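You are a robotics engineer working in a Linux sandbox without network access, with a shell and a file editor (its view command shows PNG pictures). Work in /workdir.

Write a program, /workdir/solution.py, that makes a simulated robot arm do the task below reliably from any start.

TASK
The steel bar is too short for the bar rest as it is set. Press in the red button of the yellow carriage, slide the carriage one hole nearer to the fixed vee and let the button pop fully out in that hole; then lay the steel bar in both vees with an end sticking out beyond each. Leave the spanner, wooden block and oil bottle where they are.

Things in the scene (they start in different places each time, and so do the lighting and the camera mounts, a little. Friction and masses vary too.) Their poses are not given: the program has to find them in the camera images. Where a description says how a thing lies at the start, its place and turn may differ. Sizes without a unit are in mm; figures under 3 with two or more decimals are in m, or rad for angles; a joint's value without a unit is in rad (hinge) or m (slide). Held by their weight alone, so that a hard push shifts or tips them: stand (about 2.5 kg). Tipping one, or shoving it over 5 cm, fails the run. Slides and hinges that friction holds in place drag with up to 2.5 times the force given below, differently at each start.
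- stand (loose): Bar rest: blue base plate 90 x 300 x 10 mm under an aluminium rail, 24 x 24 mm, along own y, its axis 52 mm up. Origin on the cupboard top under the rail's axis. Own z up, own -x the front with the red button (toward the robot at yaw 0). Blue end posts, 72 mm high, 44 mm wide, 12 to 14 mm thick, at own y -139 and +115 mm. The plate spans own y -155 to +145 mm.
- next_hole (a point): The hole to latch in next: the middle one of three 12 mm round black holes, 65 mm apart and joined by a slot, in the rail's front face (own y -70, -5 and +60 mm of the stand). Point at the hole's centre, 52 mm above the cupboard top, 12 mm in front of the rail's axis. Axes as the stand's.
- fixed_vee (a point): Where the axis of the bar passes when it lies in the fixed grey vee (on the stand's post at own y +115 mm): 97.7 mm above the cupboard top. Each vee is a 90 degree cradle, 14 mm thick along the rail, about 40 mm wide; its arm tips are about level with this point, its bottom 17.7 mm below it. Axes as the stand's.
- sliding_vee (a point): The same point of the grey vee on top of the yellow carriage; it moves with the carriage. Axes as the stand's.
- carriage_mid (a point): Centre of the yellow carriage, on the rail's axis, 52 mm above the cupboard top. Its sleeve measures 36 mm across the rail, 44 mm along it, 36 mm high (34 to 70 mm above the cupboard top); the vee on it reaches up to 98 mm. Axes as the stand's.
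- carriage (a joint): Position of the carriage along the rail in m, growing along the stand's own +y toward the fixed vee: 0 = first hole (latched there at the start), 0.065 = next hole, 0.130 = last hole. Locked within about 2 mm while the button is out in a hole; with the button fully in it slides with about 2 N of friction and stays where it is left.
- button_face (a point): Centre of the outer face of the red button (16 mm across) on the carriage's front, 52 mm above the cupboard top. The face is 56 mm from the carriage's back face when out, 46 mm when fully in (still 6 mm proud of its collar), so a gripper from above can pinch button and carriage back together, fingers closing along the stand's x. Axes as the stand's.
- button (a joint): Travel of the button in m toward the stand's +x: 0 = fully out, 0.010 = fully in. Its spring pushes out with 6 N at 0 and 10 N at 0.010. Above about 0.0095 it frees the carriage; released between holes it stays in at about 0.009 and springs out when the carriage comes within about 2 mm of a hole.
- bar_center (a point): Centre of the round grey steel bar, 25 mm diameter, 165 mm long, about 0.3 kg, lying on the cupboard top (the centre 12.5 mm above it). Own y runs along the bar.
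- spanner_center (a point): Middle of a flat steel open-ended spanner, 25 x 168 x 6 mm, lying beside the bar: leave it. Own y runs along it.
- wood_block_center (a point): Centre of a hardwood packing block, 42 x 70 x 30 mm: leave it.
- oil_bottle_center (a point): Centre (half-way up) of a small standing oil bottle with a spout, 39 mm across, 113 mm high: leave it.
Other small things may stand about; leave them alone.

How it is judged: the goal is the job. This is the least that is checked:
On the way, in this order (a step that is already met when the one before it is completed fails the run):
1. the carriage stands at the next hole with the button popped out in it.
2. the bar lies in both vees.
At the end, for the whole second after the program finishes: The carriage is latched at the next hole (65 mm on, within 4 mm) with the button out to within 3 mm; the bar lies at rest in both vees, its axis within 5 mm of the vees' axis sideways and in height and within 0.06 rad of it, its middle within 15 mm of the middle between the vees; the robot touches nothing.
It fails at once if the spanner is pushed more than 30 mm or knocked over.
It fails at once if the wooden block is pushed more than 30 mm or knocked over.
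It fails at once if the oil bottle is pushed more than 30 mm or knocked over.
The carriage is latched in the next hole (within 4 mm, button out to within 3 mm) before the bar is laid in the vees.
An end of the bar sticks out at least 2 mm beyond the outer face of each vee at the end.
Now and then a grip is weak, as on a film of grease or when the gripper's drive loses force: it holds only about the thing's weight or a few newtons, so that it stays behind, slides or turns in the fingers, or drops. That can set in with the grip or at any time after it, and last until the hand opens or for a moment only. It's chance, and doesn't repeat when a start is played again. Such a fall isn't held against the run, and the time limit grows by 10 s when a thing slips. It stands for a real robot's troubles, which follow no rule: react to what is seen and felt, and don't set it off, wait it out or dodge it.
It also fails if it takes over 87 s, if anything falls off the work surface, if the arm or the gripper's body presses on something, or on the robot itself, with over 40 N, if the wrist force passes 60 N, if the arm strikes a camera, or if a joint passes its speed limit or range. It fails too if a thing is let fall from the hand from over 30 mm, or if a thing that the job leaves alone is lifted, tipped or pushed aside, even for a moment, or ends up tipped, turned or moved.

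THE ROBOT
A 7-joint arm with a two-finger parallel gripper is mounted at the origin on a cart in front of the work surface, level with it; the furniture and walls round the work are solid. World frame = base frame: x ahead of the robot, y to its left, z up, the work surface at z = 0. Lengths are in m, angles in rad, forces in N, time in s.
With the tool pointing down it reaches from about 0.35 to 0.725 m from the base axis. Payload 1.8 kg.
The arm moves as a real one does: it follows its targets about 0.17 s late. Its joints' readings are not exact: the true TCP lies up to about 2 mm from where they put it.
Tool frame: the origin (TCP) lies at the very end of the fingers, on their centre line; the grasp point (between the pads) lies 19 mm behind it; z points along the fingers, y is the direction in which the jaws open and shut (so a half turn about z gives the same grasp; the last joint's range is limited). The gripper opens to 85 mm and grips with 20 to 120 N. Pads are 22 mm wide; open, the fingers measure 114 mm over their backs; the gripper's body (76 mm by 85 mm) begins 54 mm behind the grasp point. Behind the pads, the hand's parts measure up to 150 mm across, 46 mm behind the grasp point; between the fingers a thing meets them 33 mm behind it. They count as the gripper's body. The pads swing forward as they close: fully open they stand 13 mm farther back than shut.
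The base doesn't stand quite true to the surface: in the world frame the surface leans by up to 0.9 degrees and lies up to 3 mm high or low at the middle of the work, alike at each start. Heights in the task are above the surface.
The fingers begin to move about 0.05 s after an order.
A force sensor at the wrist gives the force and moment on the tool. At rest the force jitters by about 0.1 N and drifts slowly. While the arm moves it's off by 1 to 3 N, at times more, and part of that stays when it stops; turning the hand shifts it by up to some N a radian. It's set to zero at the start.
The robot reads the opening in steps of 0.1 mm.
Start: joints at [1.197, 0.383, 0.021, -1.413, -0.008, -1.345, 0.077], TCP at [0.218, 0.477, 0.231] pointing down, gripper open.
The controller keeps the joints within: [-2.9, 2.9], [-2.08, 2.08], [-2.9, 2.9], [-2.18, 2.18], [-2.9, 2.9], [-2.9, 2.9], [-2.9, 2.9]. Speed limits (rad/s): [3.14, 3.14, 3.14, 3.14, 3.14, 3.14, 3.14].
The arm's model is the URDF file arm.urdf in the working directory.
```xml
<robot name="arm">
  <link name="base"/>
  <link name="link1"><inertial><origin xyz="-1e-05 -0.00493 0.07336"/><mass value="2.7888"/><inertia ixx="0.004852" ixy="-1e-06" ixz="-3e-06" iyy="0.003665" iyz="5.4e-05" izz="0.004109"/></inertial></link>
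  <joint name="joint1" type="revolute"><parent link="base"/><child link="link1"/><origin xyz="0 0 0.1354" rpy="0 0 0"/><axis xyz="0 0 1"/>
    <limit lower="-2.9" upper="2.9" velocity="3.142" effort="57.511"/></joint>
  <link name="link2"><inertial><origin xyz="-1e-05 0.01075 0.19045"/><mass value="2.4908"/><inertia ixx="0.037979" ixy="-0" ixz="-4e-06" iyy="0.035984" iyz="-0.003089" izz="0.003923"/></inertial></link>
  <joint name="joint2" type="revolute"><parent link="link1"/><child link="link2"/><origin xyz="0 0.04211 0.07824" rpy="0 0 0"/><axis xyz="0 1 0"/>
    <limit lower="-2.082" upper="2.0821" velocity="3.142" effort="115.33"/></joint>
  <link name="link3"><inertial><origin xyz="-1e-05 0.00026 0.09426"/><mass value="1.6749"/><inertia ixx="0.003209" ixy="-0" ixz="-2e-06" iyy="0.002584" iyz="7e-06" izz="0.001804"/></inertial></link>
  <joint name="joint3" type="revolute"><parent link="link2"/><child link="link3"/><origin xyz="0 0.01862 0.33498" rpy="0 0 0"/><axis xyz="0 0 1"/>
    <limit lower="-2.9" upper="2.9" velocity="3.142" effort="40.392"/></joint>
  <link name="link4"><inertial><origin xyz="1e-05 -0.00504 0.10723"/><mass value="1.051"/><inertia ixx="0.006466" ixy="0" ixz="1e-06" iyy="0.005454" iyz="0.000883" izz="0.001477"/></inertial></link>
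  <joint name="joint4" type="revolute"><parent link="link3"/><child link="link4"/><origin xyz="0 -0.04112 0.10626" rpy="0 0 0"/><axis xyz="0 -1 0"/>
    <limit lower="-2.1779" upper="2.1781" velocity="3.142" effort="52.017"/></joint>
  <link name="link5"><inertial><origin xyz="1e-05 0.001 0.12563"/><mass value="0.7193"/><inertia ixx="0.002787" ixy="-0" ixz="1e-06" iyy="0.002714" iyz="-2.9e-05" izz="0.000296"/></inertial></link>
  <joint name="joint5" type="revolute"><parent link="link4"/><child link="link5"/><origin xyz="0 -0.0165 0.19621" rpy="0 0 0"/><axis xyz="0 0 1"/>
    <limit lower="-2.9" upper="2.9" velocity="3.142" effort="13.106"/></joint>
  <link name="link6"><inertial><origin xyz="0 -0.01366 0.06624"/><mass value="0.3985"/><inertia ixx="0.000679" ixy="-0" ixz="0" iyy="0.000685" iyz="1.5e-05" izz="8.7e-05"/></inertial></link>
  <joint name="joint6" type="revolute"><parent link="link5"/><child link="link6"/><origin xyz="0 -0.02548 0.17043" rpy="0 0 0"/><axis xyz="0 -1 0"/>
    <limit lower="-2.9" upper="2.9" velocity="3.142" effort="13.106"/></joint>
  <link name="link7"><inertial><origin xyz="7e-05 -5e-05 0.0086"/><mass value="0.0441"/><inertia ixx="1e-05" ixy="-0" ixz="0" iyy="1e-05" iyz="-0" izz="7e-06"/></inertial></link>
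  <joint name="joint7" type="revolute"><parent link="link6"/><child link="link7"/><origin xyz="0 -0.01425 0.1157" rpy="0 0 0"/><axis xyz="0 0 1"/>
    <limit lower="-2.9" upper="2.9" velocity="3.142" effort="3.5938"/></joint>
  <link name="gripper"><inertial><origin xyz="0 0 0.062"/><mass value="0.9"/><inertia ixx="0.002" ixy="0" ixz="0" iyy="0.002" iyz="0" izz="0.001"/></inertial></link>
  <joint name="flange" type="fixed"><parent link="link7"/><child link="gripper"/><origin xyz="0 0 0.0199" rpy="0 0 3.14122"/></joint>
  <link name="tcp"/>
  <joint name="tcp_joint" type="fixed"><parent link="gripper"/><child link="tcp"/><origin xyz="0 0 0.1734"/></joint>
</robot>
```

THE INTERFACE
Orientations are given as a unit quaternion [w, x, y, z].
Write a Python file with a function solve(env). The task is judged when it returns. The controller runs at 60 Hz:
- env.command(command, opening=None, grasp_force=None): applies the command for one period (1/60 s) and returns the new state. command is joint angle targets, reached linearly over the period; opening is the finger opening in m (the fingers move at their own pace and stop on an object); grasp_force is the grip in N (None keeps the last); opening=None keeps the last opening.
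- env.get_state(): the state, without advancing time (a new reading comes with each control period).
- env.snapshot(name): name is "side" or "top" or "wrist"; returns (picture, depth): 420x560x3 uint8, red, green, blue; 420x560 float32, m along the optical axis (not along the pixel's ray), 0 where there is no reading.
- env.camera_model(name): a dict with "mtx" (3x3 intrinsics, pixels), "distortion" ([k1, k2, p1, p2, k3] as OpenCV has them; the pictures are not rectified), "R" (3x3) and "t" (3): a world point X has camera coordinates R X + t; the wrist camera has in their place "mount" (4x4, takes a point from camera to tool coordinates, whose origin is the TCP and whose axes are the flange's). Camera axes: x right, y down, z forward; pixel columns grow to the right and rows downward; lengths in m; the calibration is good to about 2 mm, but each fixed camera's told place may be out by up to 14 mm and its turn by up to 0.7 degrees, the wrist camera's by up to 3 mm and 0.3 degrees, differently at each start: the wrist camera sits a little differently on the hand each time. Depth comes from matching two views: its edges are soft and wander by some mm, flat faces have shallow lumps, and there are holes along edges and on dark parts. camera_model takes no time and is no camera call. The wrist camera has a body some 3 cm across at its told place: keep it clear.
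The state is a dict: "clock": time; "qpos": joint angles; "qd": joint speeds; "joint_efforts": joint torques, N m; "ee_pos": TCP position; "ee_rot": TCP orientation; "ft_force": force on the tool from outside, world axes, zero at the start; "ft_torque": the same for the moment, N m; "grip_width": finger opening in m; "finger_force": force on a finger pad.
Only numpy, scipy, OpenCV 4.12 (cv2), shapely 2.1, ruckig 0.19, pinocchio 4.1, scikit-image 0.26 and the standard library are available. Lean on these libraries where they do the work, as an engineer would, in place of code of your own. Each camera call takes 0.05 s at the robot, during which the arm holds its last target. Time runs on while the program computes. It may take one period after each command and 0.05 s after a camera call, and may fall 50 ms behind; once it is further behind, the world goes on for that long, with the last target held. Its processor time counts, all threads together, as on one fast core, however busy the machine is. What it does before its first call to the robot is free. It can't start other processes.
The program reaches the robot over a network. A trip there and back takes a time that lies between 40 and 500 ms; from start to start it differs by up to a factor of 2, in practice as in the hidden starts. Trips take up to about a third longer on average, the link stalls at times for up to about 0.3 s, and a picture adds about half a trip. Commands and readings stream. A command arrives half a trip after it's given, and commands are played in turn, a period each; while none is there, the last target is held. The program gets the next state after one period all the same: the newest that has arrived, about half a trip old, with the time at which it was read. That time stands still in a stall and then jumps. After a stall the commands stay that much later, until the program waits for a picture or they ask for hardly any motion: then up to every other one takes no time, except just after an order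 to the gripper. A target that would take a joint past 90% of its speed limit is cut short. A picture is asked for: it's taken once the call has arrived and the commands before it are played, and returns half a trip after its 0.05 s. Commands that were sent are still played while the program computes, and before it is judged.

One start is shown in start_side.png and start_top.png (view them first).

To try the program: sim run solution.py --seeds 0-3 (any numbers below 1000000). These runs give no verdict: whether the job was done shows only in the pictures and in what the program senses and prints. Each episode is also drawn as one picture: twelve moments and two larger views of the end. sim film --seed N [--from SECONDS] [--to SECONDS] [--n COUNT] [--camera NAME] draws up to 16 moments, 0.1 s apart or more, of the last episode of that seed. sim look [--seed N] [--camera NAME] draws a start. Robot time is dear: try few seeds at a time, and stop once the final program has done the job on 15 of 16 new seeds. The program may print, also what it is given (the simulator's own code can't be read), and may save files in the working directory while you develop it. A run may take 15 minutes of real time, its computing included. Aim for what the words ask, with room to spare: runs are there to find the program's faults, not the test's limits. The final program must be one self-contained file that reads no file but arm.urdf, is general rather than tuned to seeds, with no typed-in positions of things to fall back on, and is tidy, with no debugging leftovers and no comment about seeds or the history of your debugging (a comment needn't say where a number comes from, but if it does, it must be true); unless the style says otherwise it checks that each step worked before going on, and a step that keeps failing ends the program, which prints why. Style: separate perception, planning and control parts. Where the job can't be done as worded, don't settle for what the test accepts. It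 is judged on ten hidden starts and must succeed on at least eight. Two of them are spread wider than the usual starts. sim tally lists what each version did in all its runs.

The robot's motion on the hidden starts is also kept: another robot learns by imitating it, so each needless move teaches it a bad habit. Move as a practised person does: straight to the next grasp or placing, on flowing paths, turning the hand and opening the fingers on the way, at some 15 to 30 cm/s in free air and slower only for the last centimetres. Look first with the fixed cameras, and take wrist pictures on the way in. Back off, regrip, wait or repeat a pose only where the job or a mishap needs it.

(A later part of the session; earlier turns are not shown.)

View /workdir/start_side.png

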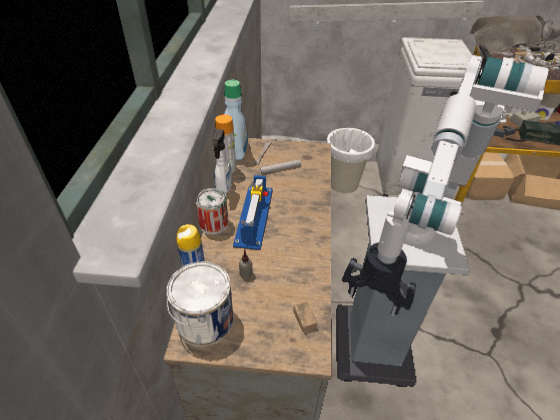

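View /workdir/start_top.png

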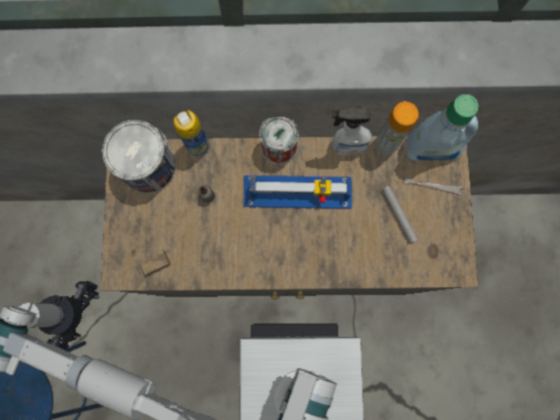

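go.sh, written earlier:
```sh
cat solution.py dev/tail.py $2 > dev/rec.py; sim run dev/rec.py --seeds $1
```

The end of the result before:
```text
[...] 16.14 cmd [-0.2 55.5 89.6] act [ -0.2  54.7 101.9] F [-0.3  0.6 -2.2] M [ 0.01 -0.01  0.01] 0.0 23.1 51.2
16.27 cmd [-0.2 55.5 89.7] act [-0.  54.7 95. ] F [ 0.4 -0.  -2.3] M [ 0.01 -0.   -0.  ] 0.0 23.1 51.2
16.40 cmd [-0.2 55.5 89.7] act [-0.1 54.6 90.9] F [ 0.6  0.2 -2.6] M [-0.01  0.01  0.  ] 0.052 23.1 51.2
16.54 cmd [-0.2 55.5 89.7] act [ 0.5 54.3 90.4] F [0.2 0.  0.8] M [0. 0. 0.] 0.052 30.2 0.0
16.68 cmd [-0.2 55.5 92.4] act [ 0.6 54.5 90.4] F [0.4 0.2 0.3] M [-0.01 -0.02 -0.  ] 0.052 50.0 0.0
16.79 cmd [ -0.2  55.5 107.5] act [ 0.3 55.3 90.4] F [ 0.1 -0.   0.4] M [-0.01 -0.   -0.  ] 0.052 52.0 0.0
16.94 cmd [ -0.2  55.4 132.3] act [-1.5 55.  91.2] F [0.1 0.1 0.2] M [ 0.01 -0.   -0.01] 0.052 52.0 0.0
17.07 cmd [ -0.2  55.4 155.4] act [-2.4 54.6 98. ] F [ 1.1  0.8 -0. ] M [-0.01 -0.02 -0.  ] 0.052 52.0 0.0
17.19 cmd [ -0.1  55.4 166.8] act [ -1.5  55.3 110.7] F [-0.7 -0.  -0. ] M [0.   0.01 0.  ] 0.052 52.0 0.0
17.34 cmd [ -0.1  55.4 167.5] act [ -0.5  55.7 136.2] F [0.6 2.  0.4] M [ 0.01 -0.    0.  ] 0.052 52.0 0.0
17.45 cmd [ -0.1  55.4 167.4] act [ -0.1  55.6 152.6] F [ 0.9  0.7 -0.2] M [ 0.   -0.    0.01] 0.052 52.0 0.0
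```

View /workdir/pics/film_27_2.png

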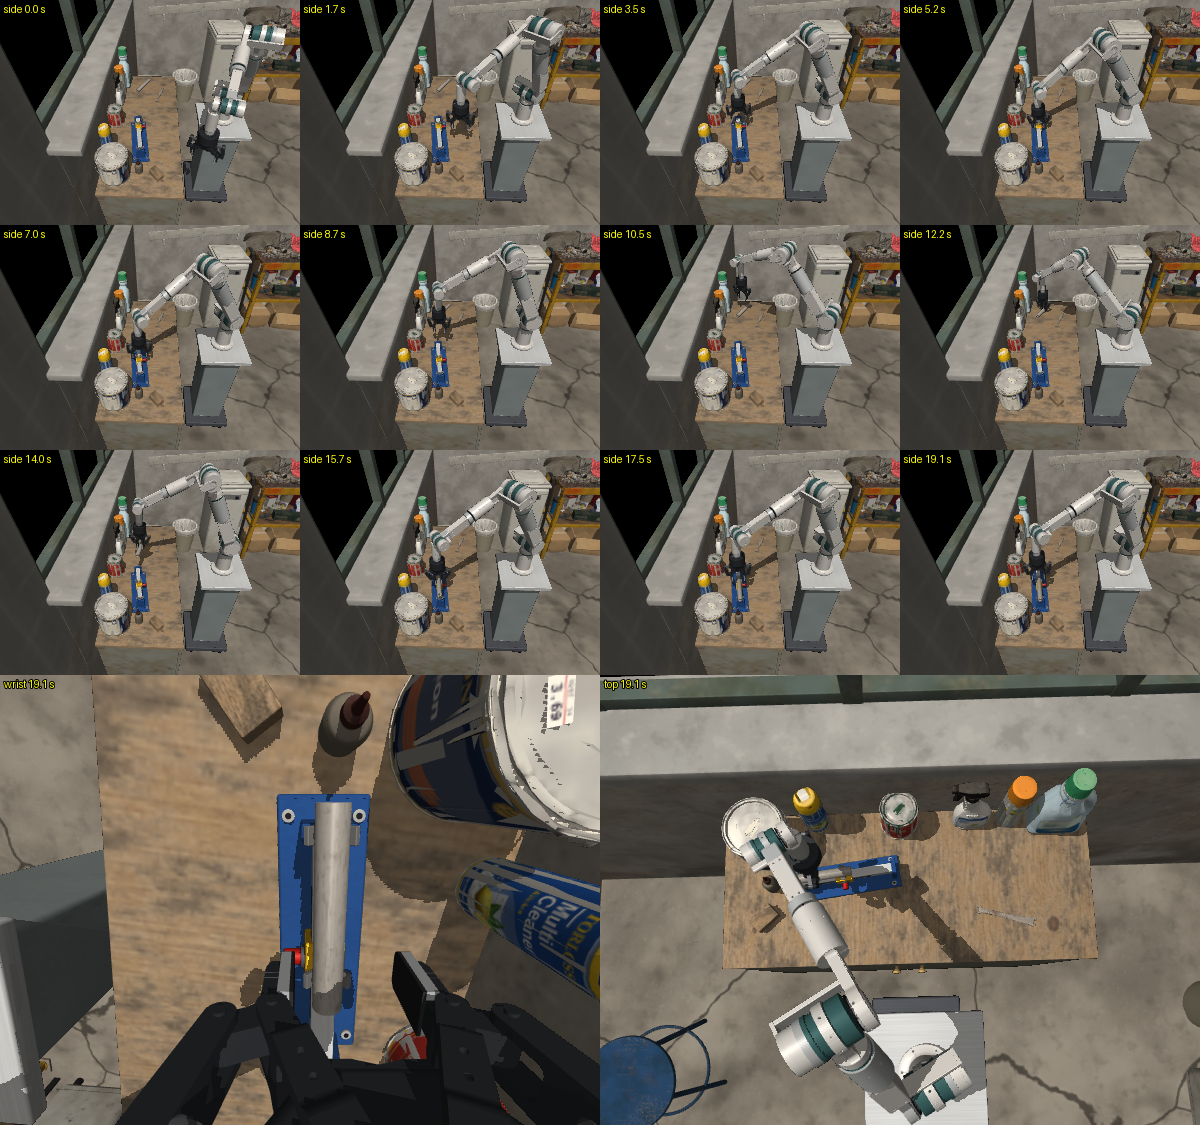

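```bash
cd /workdir; cat > dev/pop.py <<'E'
from lib import *
for f in sorted(glob.glob('data/run_*'))[1:]:
    d=pickle.load(open(f,'rb'));T=pin.SE3(d['pics'][2][4][0]);L=d['log'];k=d['pics'][1][3];F0=d['pics'][1][2]['ft_force'];out=[];on=False
    for q,o,s in L[k:d['pics'][2][3]]:
        if o==0:on=True
        if on and o>0 and .046<s['grip_width']<.064:
            x=to_local(T,s['ee_pos'])[0];out.append('%.0f:%.1f/%.0f/%.1f'%(s['grip_width']*1e3,s['finger_force'],(s['ft_force']-F0)@T.rotation[:,0],1e3*(x-s['grip_width']/2-BUTTON_OUT)))
    print(f[-8:-4],' '.join(out))
for f in sorted(glob.glob('data/run_*'))[-4:]:
    d=load(f);P=[]
    for i in(1,2,4,5):
        v,h,g,im=wview(d,i);p=fit_plate(v,g.pose)
        if i==1:p0=p
        P.append(None if p is None else (np.r_[to_local(p0,p.translation),pin.log3(p0.rotation.T@p.rotation)]*1e3).round(1).tolist())
    print(P[1:])
    v,h,g,im=wview(d,3);b=measure_bar(v,g);m=(abs(b.distance(v.points))<.002)&(v.height>.012);print(' bar S,V',np.percentile(v.saturation[m],[50,90,99]),np.percentile(v.value[m],[1,10,50]))
    v,h,g,im=wview(d,4);b=measure_held_bar(v,h,g);hb=b.moved(h.inverse());print(' held',(hb.centre*1e3).round(1),hb.axis.round(3))
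for f in sorted(glob.glob('data/start_*')):
    d=pickle.load(open(f,'rb'));m=d['top_m'];v=View(*d['top'],pixel_rays(m),pin.SE3(m['R'],m['t']).inverse());s=find_stand(v);b=find_bar(v,s);al,ra=b.coordinates(v.points*[1,1,0]+[0,0,b.centre[2]]);k=(abs(al)<.075)&(ra<.008)&(v.height>.01)
    y=v.coloured(25,12,100)&(np.linalg.norm(v.points-s.point(0,-.07,.07),axis=2)<.03)
    print(np.percentile(v.saturation[k],[50,90]),np.percentile(v.value[k],[10,50]),np.percentile(v.height[k],[10,50]).round(3),'yellow',y.sum(),np.percentile(v.hue[y],[10,90]),np.percentile(v.saturation[y],[50]))
E
python3 dev/pop.py
```

```text
1235 46:9.8/1/9.4 47:8.6/-3/8.4 49:6.1/-5/6.3 52:4.3/-9/4.0 53:3.7/-9/3.1 55:3.3/-8/1.6 58:2.3/-6/0.5 61:0.2/-1/0.7 64:0.0/-1/0.5
3291 46:10.6/1/9.8 48:7.2/-4/7.8 51:6.1/-7/5.5 54:3.5/-10/2.4 57:3.1/-8/0.7 59:0.0/-3/0.2 60:0.0/-2/0.2 63:0.5/-0/0.2
4306 46:8.9/-1/8.9 51:4.2/-8/4.9 53:3.8/-9/3.1 56:3.4/-8/1.7 58:3.0/-6/0.7 60:0.0/-3/0.3 62:0.0/0/0.4 63:0.2/-0/0.7
5375 46:9.1/1/9.3 51:0.0/1/7.1 52:0.0/0/6.6 54:0.0/-0/5.5 55:0.0/-1/4.9 58:0.0/-0/3.7 63:0.0/-0/1.8 63:0.0/-0/1.8 64:0.0/-0/1.3
2010 47:9.1/-0/8.0 48:0.3/-0/7.3 51:0.0/-0/6.4 53:0.0/0/5.4 57:0.0/0/3.0 59:0.0/-1/2.0 62:0.0/0/1.9 64:0.0/2/1.9
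8373 47:7.0/-5/8.4 51:4.7/-7/5.1 53:3.7/-8/2.8 55:3.4/-8/0.9 57:3.2/-8/0.1 59:0.3/-7/-0.8 63:0.8/1/-0.6
8589 46:9.3/0/8.9 48:7.4/-3/6.8 54:3.5/-7/1.2 57:3.0/-9/-0.8 59:0.0/-2/-1.1 63:0.0/-1/-1.1
7164 46:8.1/-3/9.6 50:5.2/-7/6.6 52:4.0/-8/4.3 54:3.6/-9/2.5 58:3.1/-5/0.6 60:0.0/-5/-0.5 62:0.0/-1/-0.6 64:0.0/-1/-0.5
1016 47:5.6/-7/8.1 51:4.3/-8/5.3 53:4.0/-9/3.6 56:3.6/-6/2.3 58:3.2/-7/0.7 60:0.0/-7/-0.8 63:0.0/-2/-0.8
[[-1.1, -1.3, -0.0, -0.7, 1.4, -1.3], None, [-1.7, -0.6, 0.3, -0.4, 2.5, -1.3]]
 bar S,V [19. 23. 45.] [ 86.  92. 117.]
 held [-1.8 -0.3 -8.5] [1.    0.002 0.001]
[[-1.1, -0.3, 0.2, -0.8, 1.5, -0.6], None, [-1.2, 1.0, -0.3, 0.0, 2.4, 0.4]]
 bar S,V [37. 40. 57.] [101. 110. 133.]
 held [-0.8 -0.1 -8.4] [1. 0. 0.]
[[-1.1, -0.2, -0.1, -0.1, 1.6, -1.3], None, [-1.5, -0.4, -0.2, -0.8, 2.2, 0.0]]
 bar S,V [12. 16. 30.] [ 83.  90. 143.]
 held [-1.7 -0.4 -8.5] [1.    0.002 0.002]
[[-0.4, -0.1, -0.3, -0.4, 1.6, -1.3], None, [-1.2, 0.3, -0.3, -0.5, 3.0, -2.1]]
 bar S,V [20.   23.   46.24] [ 77.  94. 164.]
 held [-0.1  0.1 -8.2] [1.    0.    0.002]
[16. 18.] [142. 157.] [0.016 0.021] yellow 174 [22. 27.] [243.]
[21. 23.] [147. 166.] [0.015 0.02 ] yellow 172 [21. 24.] [228.5]
[31. 33.] [146. 160.] [0.017 0.021] yellow 183 [22.2 27. ] [242.]
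[13. 16.] [133. 158.] [0.017 0.021] yellow 174 [20. 25.] [242.]
[17. 19.] [148. 174.] [0.015 0.021] yellow 183 [25. 30.] [240.]
[14. 16.] [131. 154.] [0.019 0.023] yellow 164 [25.6 31. ] [198.5]
[28. 31.] [129. 177.] [0.015 0.02 ] yellow 169 [25.8 32. ] [241.]
[15. 17.] [134. 151.] [0.017 0.021] yellow 170 [25. 28.] [241.]
[37. 39.] [166. 186.] [0.017 0.023] yellow 173 [28. 32.] [242.]
[18. 21.] [147. 176.] [0.018 0.022] yellow 168 [25. 29.] [241.]
[15. 18.] [134. 157.] [0.018 0.022] yellow 178 [22. 25.] [238.]
[23. 26.] [144. 163.] [0.018 0.022] yellow 161 [21. 27.] [220.]
[12. 14.] [132. 166.] [0.015 0.021] yellow 170 [28. 30.] [242.]
[15. 17.] [134. 155.] [0.018 0.023] yellow 165 [22. 25.] [216.]
[22. 24.] [139. 165.] [0.014 0.019] yellow 173 [21. 24.] [241.]
[23. 28.] [124. 174.] [0.016 0.021] yellow 176 [26. 31.] [204.]
```

```bash
cd /workdir; PYTHONPATH=dev python3 - <<'E'
from ed import Ed
with Ed() as rep:
    def block(a,b,new):
        i=rep.s.index(a);j=rep.s.index(b,i);rep.s=rep.s[:i]+new+rep.s[j:]
    rep("self.coloured(0, 8, 140)","self.coloured(0, 8, 120)")
    rep("self.coloured(25, 9, 160)","self.coloured(26, 11, 150)")
    rep("(self.saturation < 60) & (self.value > 45)","(self.saturation < 80) & (self.value > 30) & ~self.blue()")
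    block("def find_stand(","def fit_plate(",'''def find_stand(view):
    """The stand, roughly, from a view of the whole table: the blue plate under a yellow carriage."""
    normal = view.table.rotation[:, 2]
    blue = view.at_height(view.blue() & view.valid & (abs(view.height - PLATE_TOP) < 0.025), PLATE_TOP)
    yellow = view.yellow() & view.valid & (abs(view.height - 0.07) < 0.04)
    middle, half_length = np.mean(PLATE_ENDS), np.ptp(PLATE_ENDS) / 2
    guesses = []
    for blob in blobs(grown(yellow, 5), 80)[:4]:
        carriage = np.median(view.at_height(blob & yellow, 0.07), axis=0) - 0.07 * normal
        near = blue[np.linalg.norm(blue - carriage, axis=1) < 0.26]
        for angle in np.radians(np.arange(0, 360, 3)):
            pose = frame(carriage, [np.cos(angle), np.sin(angle), 0], normal)
            x, y, _ = to_local(pose, near).T
            inside = (abs(x) < PLATE_HALF_WIDTH + 0.008) & (abs(y + FIRST_HOLE - middle) < half_length + 0.010)
            guesses.append((pose, near[inside]))
    if guesses:
        pose, plate = max(guesses, key=lambda guess: len(guess[1]))
        if len(plate) > 400:
            centre, sides, angle = cv2.minAreaRect(to_local(pose, plate)[:, :2].astype(np.float32))
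            angle = np.radians((angle + 90 * (sides[1] > sides[0])) % 180)
            along = pose.rotation @ [np.cos(angle), np.sin(angle), 0]
            if max(sides) > 1.7 * half_length:
                return Stand(frame(to_world(pose, [*centre, 0]) - middle * along, along, normal))
    raise JobFailed("the bar rest is not to be seen")


''')
    rep('''    if len(x) < 150 or np.ptp(x) < 1.6 * PLATE_HALF_WIDTH:
        return None
    line = [np.mean(np.percentile(x, [5, 95])), 0.0]
''','''    if len(x) < 150:
        return None
    left, right = np.percentile(x, [5, 95])
    if right - left > 1.6 * PLATE_HALF_WIDTH:
        line = [(left + right) / 2, 0.0]
    else:
        line = [np.median(x) - np.sign(np.median(x)) * PLATE_HALF_WIDTH, 0.0]
''')
    block("def measure_bar(","def measure_held_bar(",'''def measure_bar(view, stand):
    """The free-lying bar from a close view, or None; and whether its whole length was seen."""
    mask = view.valid & view.grey() & (view.height > 0.009) & (view.height < 0.125) & (view.depth > 0.165)
    mask[mask] = ~stand.covers(view.points[mask], 0.003)
    best, longest = None, 0.05
    for blob in blobs(grown(shrunk(mask & view.smooth, 3), 3), 400)[:6]:
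        line = fit_cylinder(view.points[shrunk(blob, 3)], view.eye)
        if line is None or abs(line.axis[2]) > 0.7:
            continue
        ends = bar_extent(view, mask, line)
        bar = Bar(line.centre + ends.mean() * line.axis, line.axis)
        if abs(np.ptp(ends) - BAR_LENGTH) < 0.012:
            return bar, True
        if longest < np.ptp(ends) < BAR_LENGTH:
            best, longest = bar, np.ptp(ends)
    return best, False


''')
    rep("held=None, lift=0.0):","held=None, lifts=()):")
    rep("with a lift it sets off upward","it is first drawn up through the lifts")
    rep('''            poses = [shifted(start, height * UP) for height in sorted({0.0, lift, lift + extra_lift})]
''','''            heights = sorted({0.0, *lifts, max(lifts, default=0.0) + extra_lift})
            poses = [shifted(start, -height * start.rotation[:, 2]) for height in heights]
''')
    rep("force_limit=20.0, abort=None","force_limit=25.0, abort=None")
    rep('''                return "contact"
            if abort is not None''','''                return "contact"
            tare += (self.state["ft_force"] - tare) * PERIOD / self.TARE_TIME
            if abort is not None''')
    rep("    SERVO_LAG = 0.17\n","    SERVO_LAG = 0.17\n    TARE_TIME = 1.5    # the force sensor's offset wanders as the hand moves and turns\n")
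    rep('''Returns None, "contact" or "abort", as follow does.''','''Returns None, or "contact" or "abort" as follow does.''')
    rep("targets, give, moved, outcome = [], 0.0, 0.0, None",'targets, give, moved, outcome = [], 0.0, 0.0, "contact"')
    rep('''DRAG_TOLERANCE:
                break''','''DRAG_TOLERANCE:
                outcome = None
                break''')
    rep('''> force_limit:
                outcome = "contact"
                break''','''> force_limit:
                break''')
    block("    def release(","    def look_down(",'''    def release(self, opening, clear):
        """Open the fingers until they are `clear` wide; returns the states read on the way."""
        self.opening, states = opening, []

        def wide_enough():
            states.append(self.state)
            return self.width >= clear

        if not self._wait_for(wide_enough, 2.5):
            raise JobFailed("the fingers do not open")
        return states

''')
    block("    def travel(","    def rise(",'''    def height(self):
        return to_local(self.table, self.robot.pose.translation)[2]

    def travel(self, goal, opening):
        """Move the empty hand, first drawing it up if it is low, and set the fingers on the way."""
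        robot = self.robot
        climb = Planner.LOOK_HEIGHT - self.height()
        lifts = (0.5 * climb, 1.1 * climb) if climb > 0.03 else ()
        path = self.planner.route(robot.pose, goal, opening, self.stand, lifts=lifts)
        robot.opening = opening
        if robot.follow(path):
            raise JobFailed("the hand ran into something")

''')
    rep("max(height - to_local(self.table, start.translation)[2], 0.0)","max(height - self.height(), 0.0)")
    block("        for _ in range(self.TRIES):\n            self.slide_carriage()","    def button_pinched",'''        for _ in range(self.TRIES):
            arrived = self.slide_carriage()
            popped = self.release_button()
            if arrived and popped:
                self.note("the button sprang out in the next hole")
                self.stand = Stand(self.stand.pose, NEXT_HOLE)
                return
            self.rise(Planner.LOOK_HEIGHT)
            self.stand = self.inspect_stand()
            if self.stand.latched():
                return
        raise JobFailed("the carriage does not latch in the next hole")

    def slide_carriage(self):
        """Pinch the button in and slide to the hole; False as soon as anything feels wrong."""
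        robot = self.robot
        straddle, pinch = self.planner.pinch(self.stand, robot.pose)
        path = self.planner.descent(robot.pose, pinch, 0.052, via=straddle)
        if robot.follow(path, speed=0.2, creep=0.015, force_limit=14.0):
            self.note("the hand met something on its way down to the carriage")
            return False
        if not self.grip(self.PINCH_FORCE, self.button_pinched, "the button is not fully in"):
            return False
        way = NEXT_HOLE - self.stand.carriage
        stopped = robot.drag(np.sign(way) * self.stand.axis(1), abs(way), -self.LEAN * UP, force_limit=14.0,
                             abort=lambda: not self.button_pinched())
        if stopped:
            self.note("the carriage sticks" if stopped == "contact" else "the grip on the carriage slipped")
        return not stopped

    def release_button(self):
        """Open the fingers; True if the button is felt to follow its pad all the way out."""
        states = self.robot.release(Planner.PINCH_OPENING, CARRIAGE_BACK - BUTTON_OUT + 0.003)
        pads = [to_local(self.stand.pose, state["ee_pos"])[0] - state["grip_width"] / 2
                for state in states if state["finger_force"] > 1.5 and state["grip_width"] > 0.053]
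        return bool(pads) and min(pads) - BUTTON_OUT < 0.003

''')
    block("    def press_button(","    def pick_bar(",'''    # The bar

    def lay_bar(self):
        view = self.approach_bar(may_roll=False)
        for _ in range(self.TRIES):
            if self.pick_bar(view):
                self.place_bar()
            self.robot.release(max(self.robot.opening, Planner.BAR_OPENINGS[0]), 2 * BAR_RADIUS + 0.006)
            self.rise(max(Planner.LOOK_HEIGHT, to_local(self.table, self.bar.centre)[2] + 0.07))
            if self.sight_bar()[1] and self.bar_is_seated():
                return
            view = self.approach_bar(may_roll=True)
            if self.bar_is_seated():
                return
        raise JobFailed("the bar could not be laid in the vees")

    def sight_bar(self):
        """Look for the bar from here. Returns the view, if it shows the bar, and whether it shows all of it."""
        view = self.robot.look_close()[0]
        self.refresh_stand(view)
        bar, whole = measure_bar(view, self.stand)
        if bar is None:
            return None, False
        self.bar, self.table = bar, view.table
        return view, whole

    def refresh_stand(self, view):
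        """Follow any shift of the stand, if the hand is over it."""
        if np.linalg.norm(to_local(self.stand.pose, self.robot.pose.translation)[:2]) < 0.1:
            pose = fit_plate(view, self.stand.pose)
            if pose is not None:
                self.stand.pose = pose

    def approach_bar(self, may_roll):
        """Bring the hand over the bar; returns a view that shows all of it, lying still."""
        robot = self.robot
        for _ in range(self.TRIES):
            expected = self.bar
            grasp = self.planner.bar_grasp(expected, self.table, self.stand, robot.pose)[0]
            look = self.planner.bar_look(expected, grasp)
            if np.linalg.norm(look.translation - robot.pose.translation) > 0.02 or Path.turn(robot.pose, look) > 0.3:
                self.travel(look, robot.opening)
            view, whole = self.sight_bar()
            if view is None:
                self.search_bar()
            elif whole and not (may_roll and expected.coordinates(self.bar.centre)[1] > 0.004):
                return view
        raise JobFailed("the wrist camera gets no full view of the bar lying still")

    def bar_gripped(self):
        return abs(self.robot.width - self.BAR_WIDTH) < 0.003

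    def bar_lost(self):
        return self.robot.width < self.BAR_WIDTH - 0.005

''')
    block("        if np.linalg.norm((grasp.translation","        robot.opening = opening\n        if robot.follow(self.planner.descent",'''        if Path.turn(robot.pose, grasp) > 0.5:
            self.travel(self.planner.bar_look(self.bar, grasp), opening)
''')
    block("        width = robot.close(self.BAR_FORCE)","    def place_bar",'''        return self.grip(self.BAR_FORCE, self.bar_gripped, "the bar is not gripped")

''')
    rep('''    # The carriage
''','''    def grip(self, force, holds, complaint):
        """Close the fingers, once more if the first grip is not firm and of the right width."""
        robot = self.robot
        opening = robot.opening
        for attempt in range(2):
            if attempt:
                robot.release(opening, opening - 0.006)
            robot.close(force)
            if holds() and robot.state["finger_force"] > force / 2:
                return True
            self.note(f"{complaint}: {1000 * robot.width:.1f} mm, {robot.state['finger_force']:.0f} N")
            if robot.width < 0.01:
                break
        return False

    # The carriage
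''')
    rep("    LEAN = ","    BAR_WIDTH = 0.0235                  # 25 mm, less the fingers' flex\n    LEAN = ")
    rep('''        lift = np.clip(hover.translation[2] - robot.pose.translation[2], 0.0, 0.12)
        stopped = robot.follow(planner.route(robot.pose, hover, robot.width, self.stand, held, lift),
''','''        lift = np.clip(hover.translation[2] - robot.pose.translation[2], 0.0, 0.12)
        stopped = robot.follow(planner.route(robot.pose, hover, robot.width, self.stand, held, (lift,)),
''')
    rep('''            self.note("the bar slipped out of the fingers")
            return
''','''            self.note("the bar slipped out of the fingers")
            return
        self.refresh_stand(view)
''')
    block("    def let_go_and_look","    def search_bar","")
    rep('''        self.note(f"bar from its seat: {1000 * across:.1f} mm across, {1000 * along:.1f} mm along, "
                  f"{1000 * above:.1f} mm up, {skew:.3f} rad")
        return max(abs(across), abs(above)) < 0.004 and skew < 0.04 and overhang > 0.006
''','''        seated = max(abs(across), abs(above)) < 0.004 and skew < 0.04 and overhang > 0.006
        self.note(f"the bar {'lies in both vees' if seated else 'is off its seat'}: {1000 * across:.1f} mm across, "
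                  f"{1000 * along:.1f} mm along, {1000 * above:.1f} mm up, {skew:.3f} rad askew")
        return seated
''')
    rep('''        """Close the fingers until they come to rest; returns the width they stop at."""''','''        """Close the fingers until they come to rest."""''')
    rep('''        self._wait_for(at_rest, 2.0)
        return self.width
''','''        self._wait_for(at_rest, 2.0)
''')
E
sed -i 's/held,.09)/held,(.09,))/' dev/t_top.py; python3 dev/t_top.py | cut -c1-150; sh dev/go.sh 4-9
```

```text
0 [0.507 0.044 0.003] [ 0.351 -0.36   0.011] [-0.45 -0.89 -0.02] 6721 look [ 0.01 -0.01  1.51] 0.106 155 g [ 0.02 -0.02  1.11] 0.052 [ 0.    -0.    -0
1 [0.526 0.208 0.016] [ 0.537 -0.334  0.023] [-0.46 -0.89 -0.03] 6554 look [ 0.01 -0.02  1.7 ] 0.069 132 g [ 0.03 -0.03  1.1 ] 0.052 [ 0.     0.    -0
2 [ 0.503  0.089 -0.007] [ 0.446 -0.079  0.003] [-0.46  0.89  0.02] 6482 look [ 0.02 -0.01  1.89] 0.067 152 g [ 0.02 -0.01  2.05] 0.052 [ 0.    -0.   
3 [0.532 0.025 0.004] [ 0.448 -0.275  0.017] [-0.43  0.9   0.01] 6424 look [-0.   -0.01  1.63] 0.064 162 g [ 0.02 -0.    2.02] 0.052 [ 0.     0.    -0
4 [ 0.533  0.043 -0.013] [ 0.504 -0.411 -0.003] [-0.82  0.58 -0.02] 7046 look [ 0.01 -0.01  1.73] 0.046 161 g [-0.   -0.02 -0.62] 0.052 [-0.     0.   
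5 [0.519 0.16  0.003] [ 0.46  -0.388  0.016] [-0.75  0.66 -0.02] 6478 look [-0.   -0.02  1.49] 0.083 136 g [-0.   -0.02 -0.73] 0.052 [-0.    -0.    -0
6 [ 0.528  0.065 -0.009] [ 0.445 -0.219  0.001] [-0.84  0.54  0.01] 7348 look [ 0.01 -0.01  1.41] 0.084 153 g [ 0.01  0.   -0.58] 0.052 [ 0.     0.   
7 [ 0.486  0.173 -0.002] [ 0.41  -0.222  0.006] [-0.44 -0.9  -0.03] 6462 look [ 0.01 -0.03  1.38] 0.125 129 g [ 0.02 -0.03  1.12] 0.052 [-0.    -0.   
8 [0.44  0.129 0.004] [ 0.433 -0.24   0.017] [-0.43  0.9   0.01] 6708 look [ 0.01 -0.01  1.77] 0.122 137 g [ 0.01 -0.01  2.01] 0.052 [ 0.     0.    -0
9 [0.562 0.167 0.001] [ 0.484 -0.128  0.012] [-1.    0.05 -0.01] 6860 look [ 0.01 -0.02  1.6 ] 0.05 142 g [ 0.01 -0.01 -0.05] 0.052 [ 0.     0.    -0.
10 [0.458 0.14  0.001] [ 0.406 -0.14   0.013] [-0.49 -0.87 -0.02] 7394 look [ 0.   -0.01  1.24] 0.137 130 g [ 0.02 -0.01  1.06] 0.052 [ 0.     0.    -
11 [ 0.523  0.012 -0.003] [ 0.43  -0.275  0.005] [-0.71 -0.7  -0.02] 6739 look [ 0.02 -0.01  1.32] 0.092 160 g [ 0.01 -0.01  0.78] 0.052 [ 0.     0.  
12 [0.516 0.134 0.001] [ 0.411 -0.415  0.005] [-0.99 -0.11 -0.02] 6940 look [ 0.01 -0.02  1.34] 0.097 138 g [ 0.01 -0.01  0.11] 0.052 [ 0.     0.    -
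13 [0.55  0.101 0.009] [ 0.433 -0.269  0.018] [-0.63  0.77 -0.03] 6426 look [ 0.01 -0.02  1.56] 0.063 150 g [-0.01 -0.04 -0.89] 0.052 [ 0.     0.    -
14 [ 0.511  0.021 -0.001] [ 0.527 -0.223  0.01 ] [-0.93 -0.36 -0.01] 7151 look [ 0.01 -0.02  1.84] 0.071 163 g [ 0.   -0.01  0.37] 0.052 [-0.     0.  
15 [0.5   0.085 0.002] [ 0.449 -0.251  0.011] [-0.98 -0.22 -0.  ] 6707 look [ 0.01 -0.01  1.26] 0.117 144 g [ 0.01 -0.    0.22] 0.052 [-0.     0.    -
seed 4: ran (19.51 s, 0.37 s of it while the program computed)
  peaks (forces smoothed over 0.04 s; joint_speed as a share of its limit): {'wrist_N': 17.58, 'joint_speed': 0.31}
  printed:
      3.2 s  carriage -1.1 mm along, button 0.7 mm in
      7.9 s  the button sprang out in the next hole
     18.1 s  the bar lies in both vees: 0.1 mm across, 0.6 mm along, -0.1 mm up, 0.003 rad askew
    data/run_1799220140499796907.pkl
seed 5: ran (17.99 s, 0.42 s of it while the program computed)
  peaks (forces smoothed over 0.04 s; joint_speed as a share of its limit): {'wrist_N': 21.48, 'joint_speed': 0.44}
  printed:
      3.1 s  carriage -1.4 mm along, button 0.6 mm in
      7.2 s  the button sprang out in the next hole
     16.5 s  the bar lies in both vees: -0.4 mm across, 1.2 mm along, 1.1 mm up, 0.006 rad askew
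    data/run_1799220138916494490.pkl
seed 6: ran (20.27 s, 0.4 s of it while the program computed)
  peaks (forces smoothed over 0.04 s; joint_speed as a share of its limit): {'wrist_N': 23.49, 'joint_speed': 0.34}
  printed:
      3.0 s  carriage 0.9 mm along, button 0.4 mm in
      7.5 s  the button sprang out in the next hole
     18.8 s  the bar lies in both vees: -0.3 mm across, 0.2 mm along, 1.1 mm up, 0.006 rad askew
    data/run_1799220140994810250.pkl
seed 7: ran (17.57 s, 0.32 s of it while the program computed)
  peaks (forces smoothed over 0.04 s; joint_speed as a share of its limit): {'wrist_N': 27.94, 'joint_speed': 0.32}
  printed:
      2.8 s  carriage -1.3 mm along, button 0.9 mm in
      6.6 s  the button sprang out in the next hole
     16.1 s  the bar lies in both vees: -0.0 mm across, 0.4 mm along, -0.9 mm up, 0.003 rad askew
    data/run_1799220139197054517.pkl
seed 8: ran (18.08 s, 0.12 s of it while the program computed)
  peaks (forces smoothed over 0.04 s; joint_speed as a share of its limit): {'wrist_N': 19.7, 'joint_speed': 0.33}
  printed:
      3.0 s  carriage 0.1 mm along, button 0.2 mm in
      7.4 s  the button sprang out in the next hole
     16.7 s  the bar lies in both vees: -0.2 mm across, 0.9 mm along, -0.0 mm up, 0.001 rad askew
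    data/run_1799220159778970105.pkl
seed 9: ran (17.34 s, 0.17 s of it while the program computed)
  peaks (forces smoothed over 0.04 s; joint_speed as a share of its limit): {'wrist_N': 19.34, 'joint_speed': 0.49}
  printed:
      2.9 s  carriage 0.5 mm along, button 0.5 mm in
      6.8 s  the button sprang out in the next hole
     15.9 s  the bar lies in both vees: -2.4 mm across, -0.2 mm along, -0.5 mm up, 0.007 rad askew
    data/run_1799220160513910140.pkl
seed 4 drawn, picture: /workdir/pics/film_33_4.png
seed 5 drawn, picture: /workdir/pics/film_33_5.png
seed 6 drawn, picture: /workdir/pics/film_33_6.png
seed 7 drawn, picture: /workdir/pics/film_33_7.png
seed 8 drawn, picture: /workdir/pics/film_33_8.png
seed 9 drawn, picture: /workdir/pics/film_33_9.png
6 run
```

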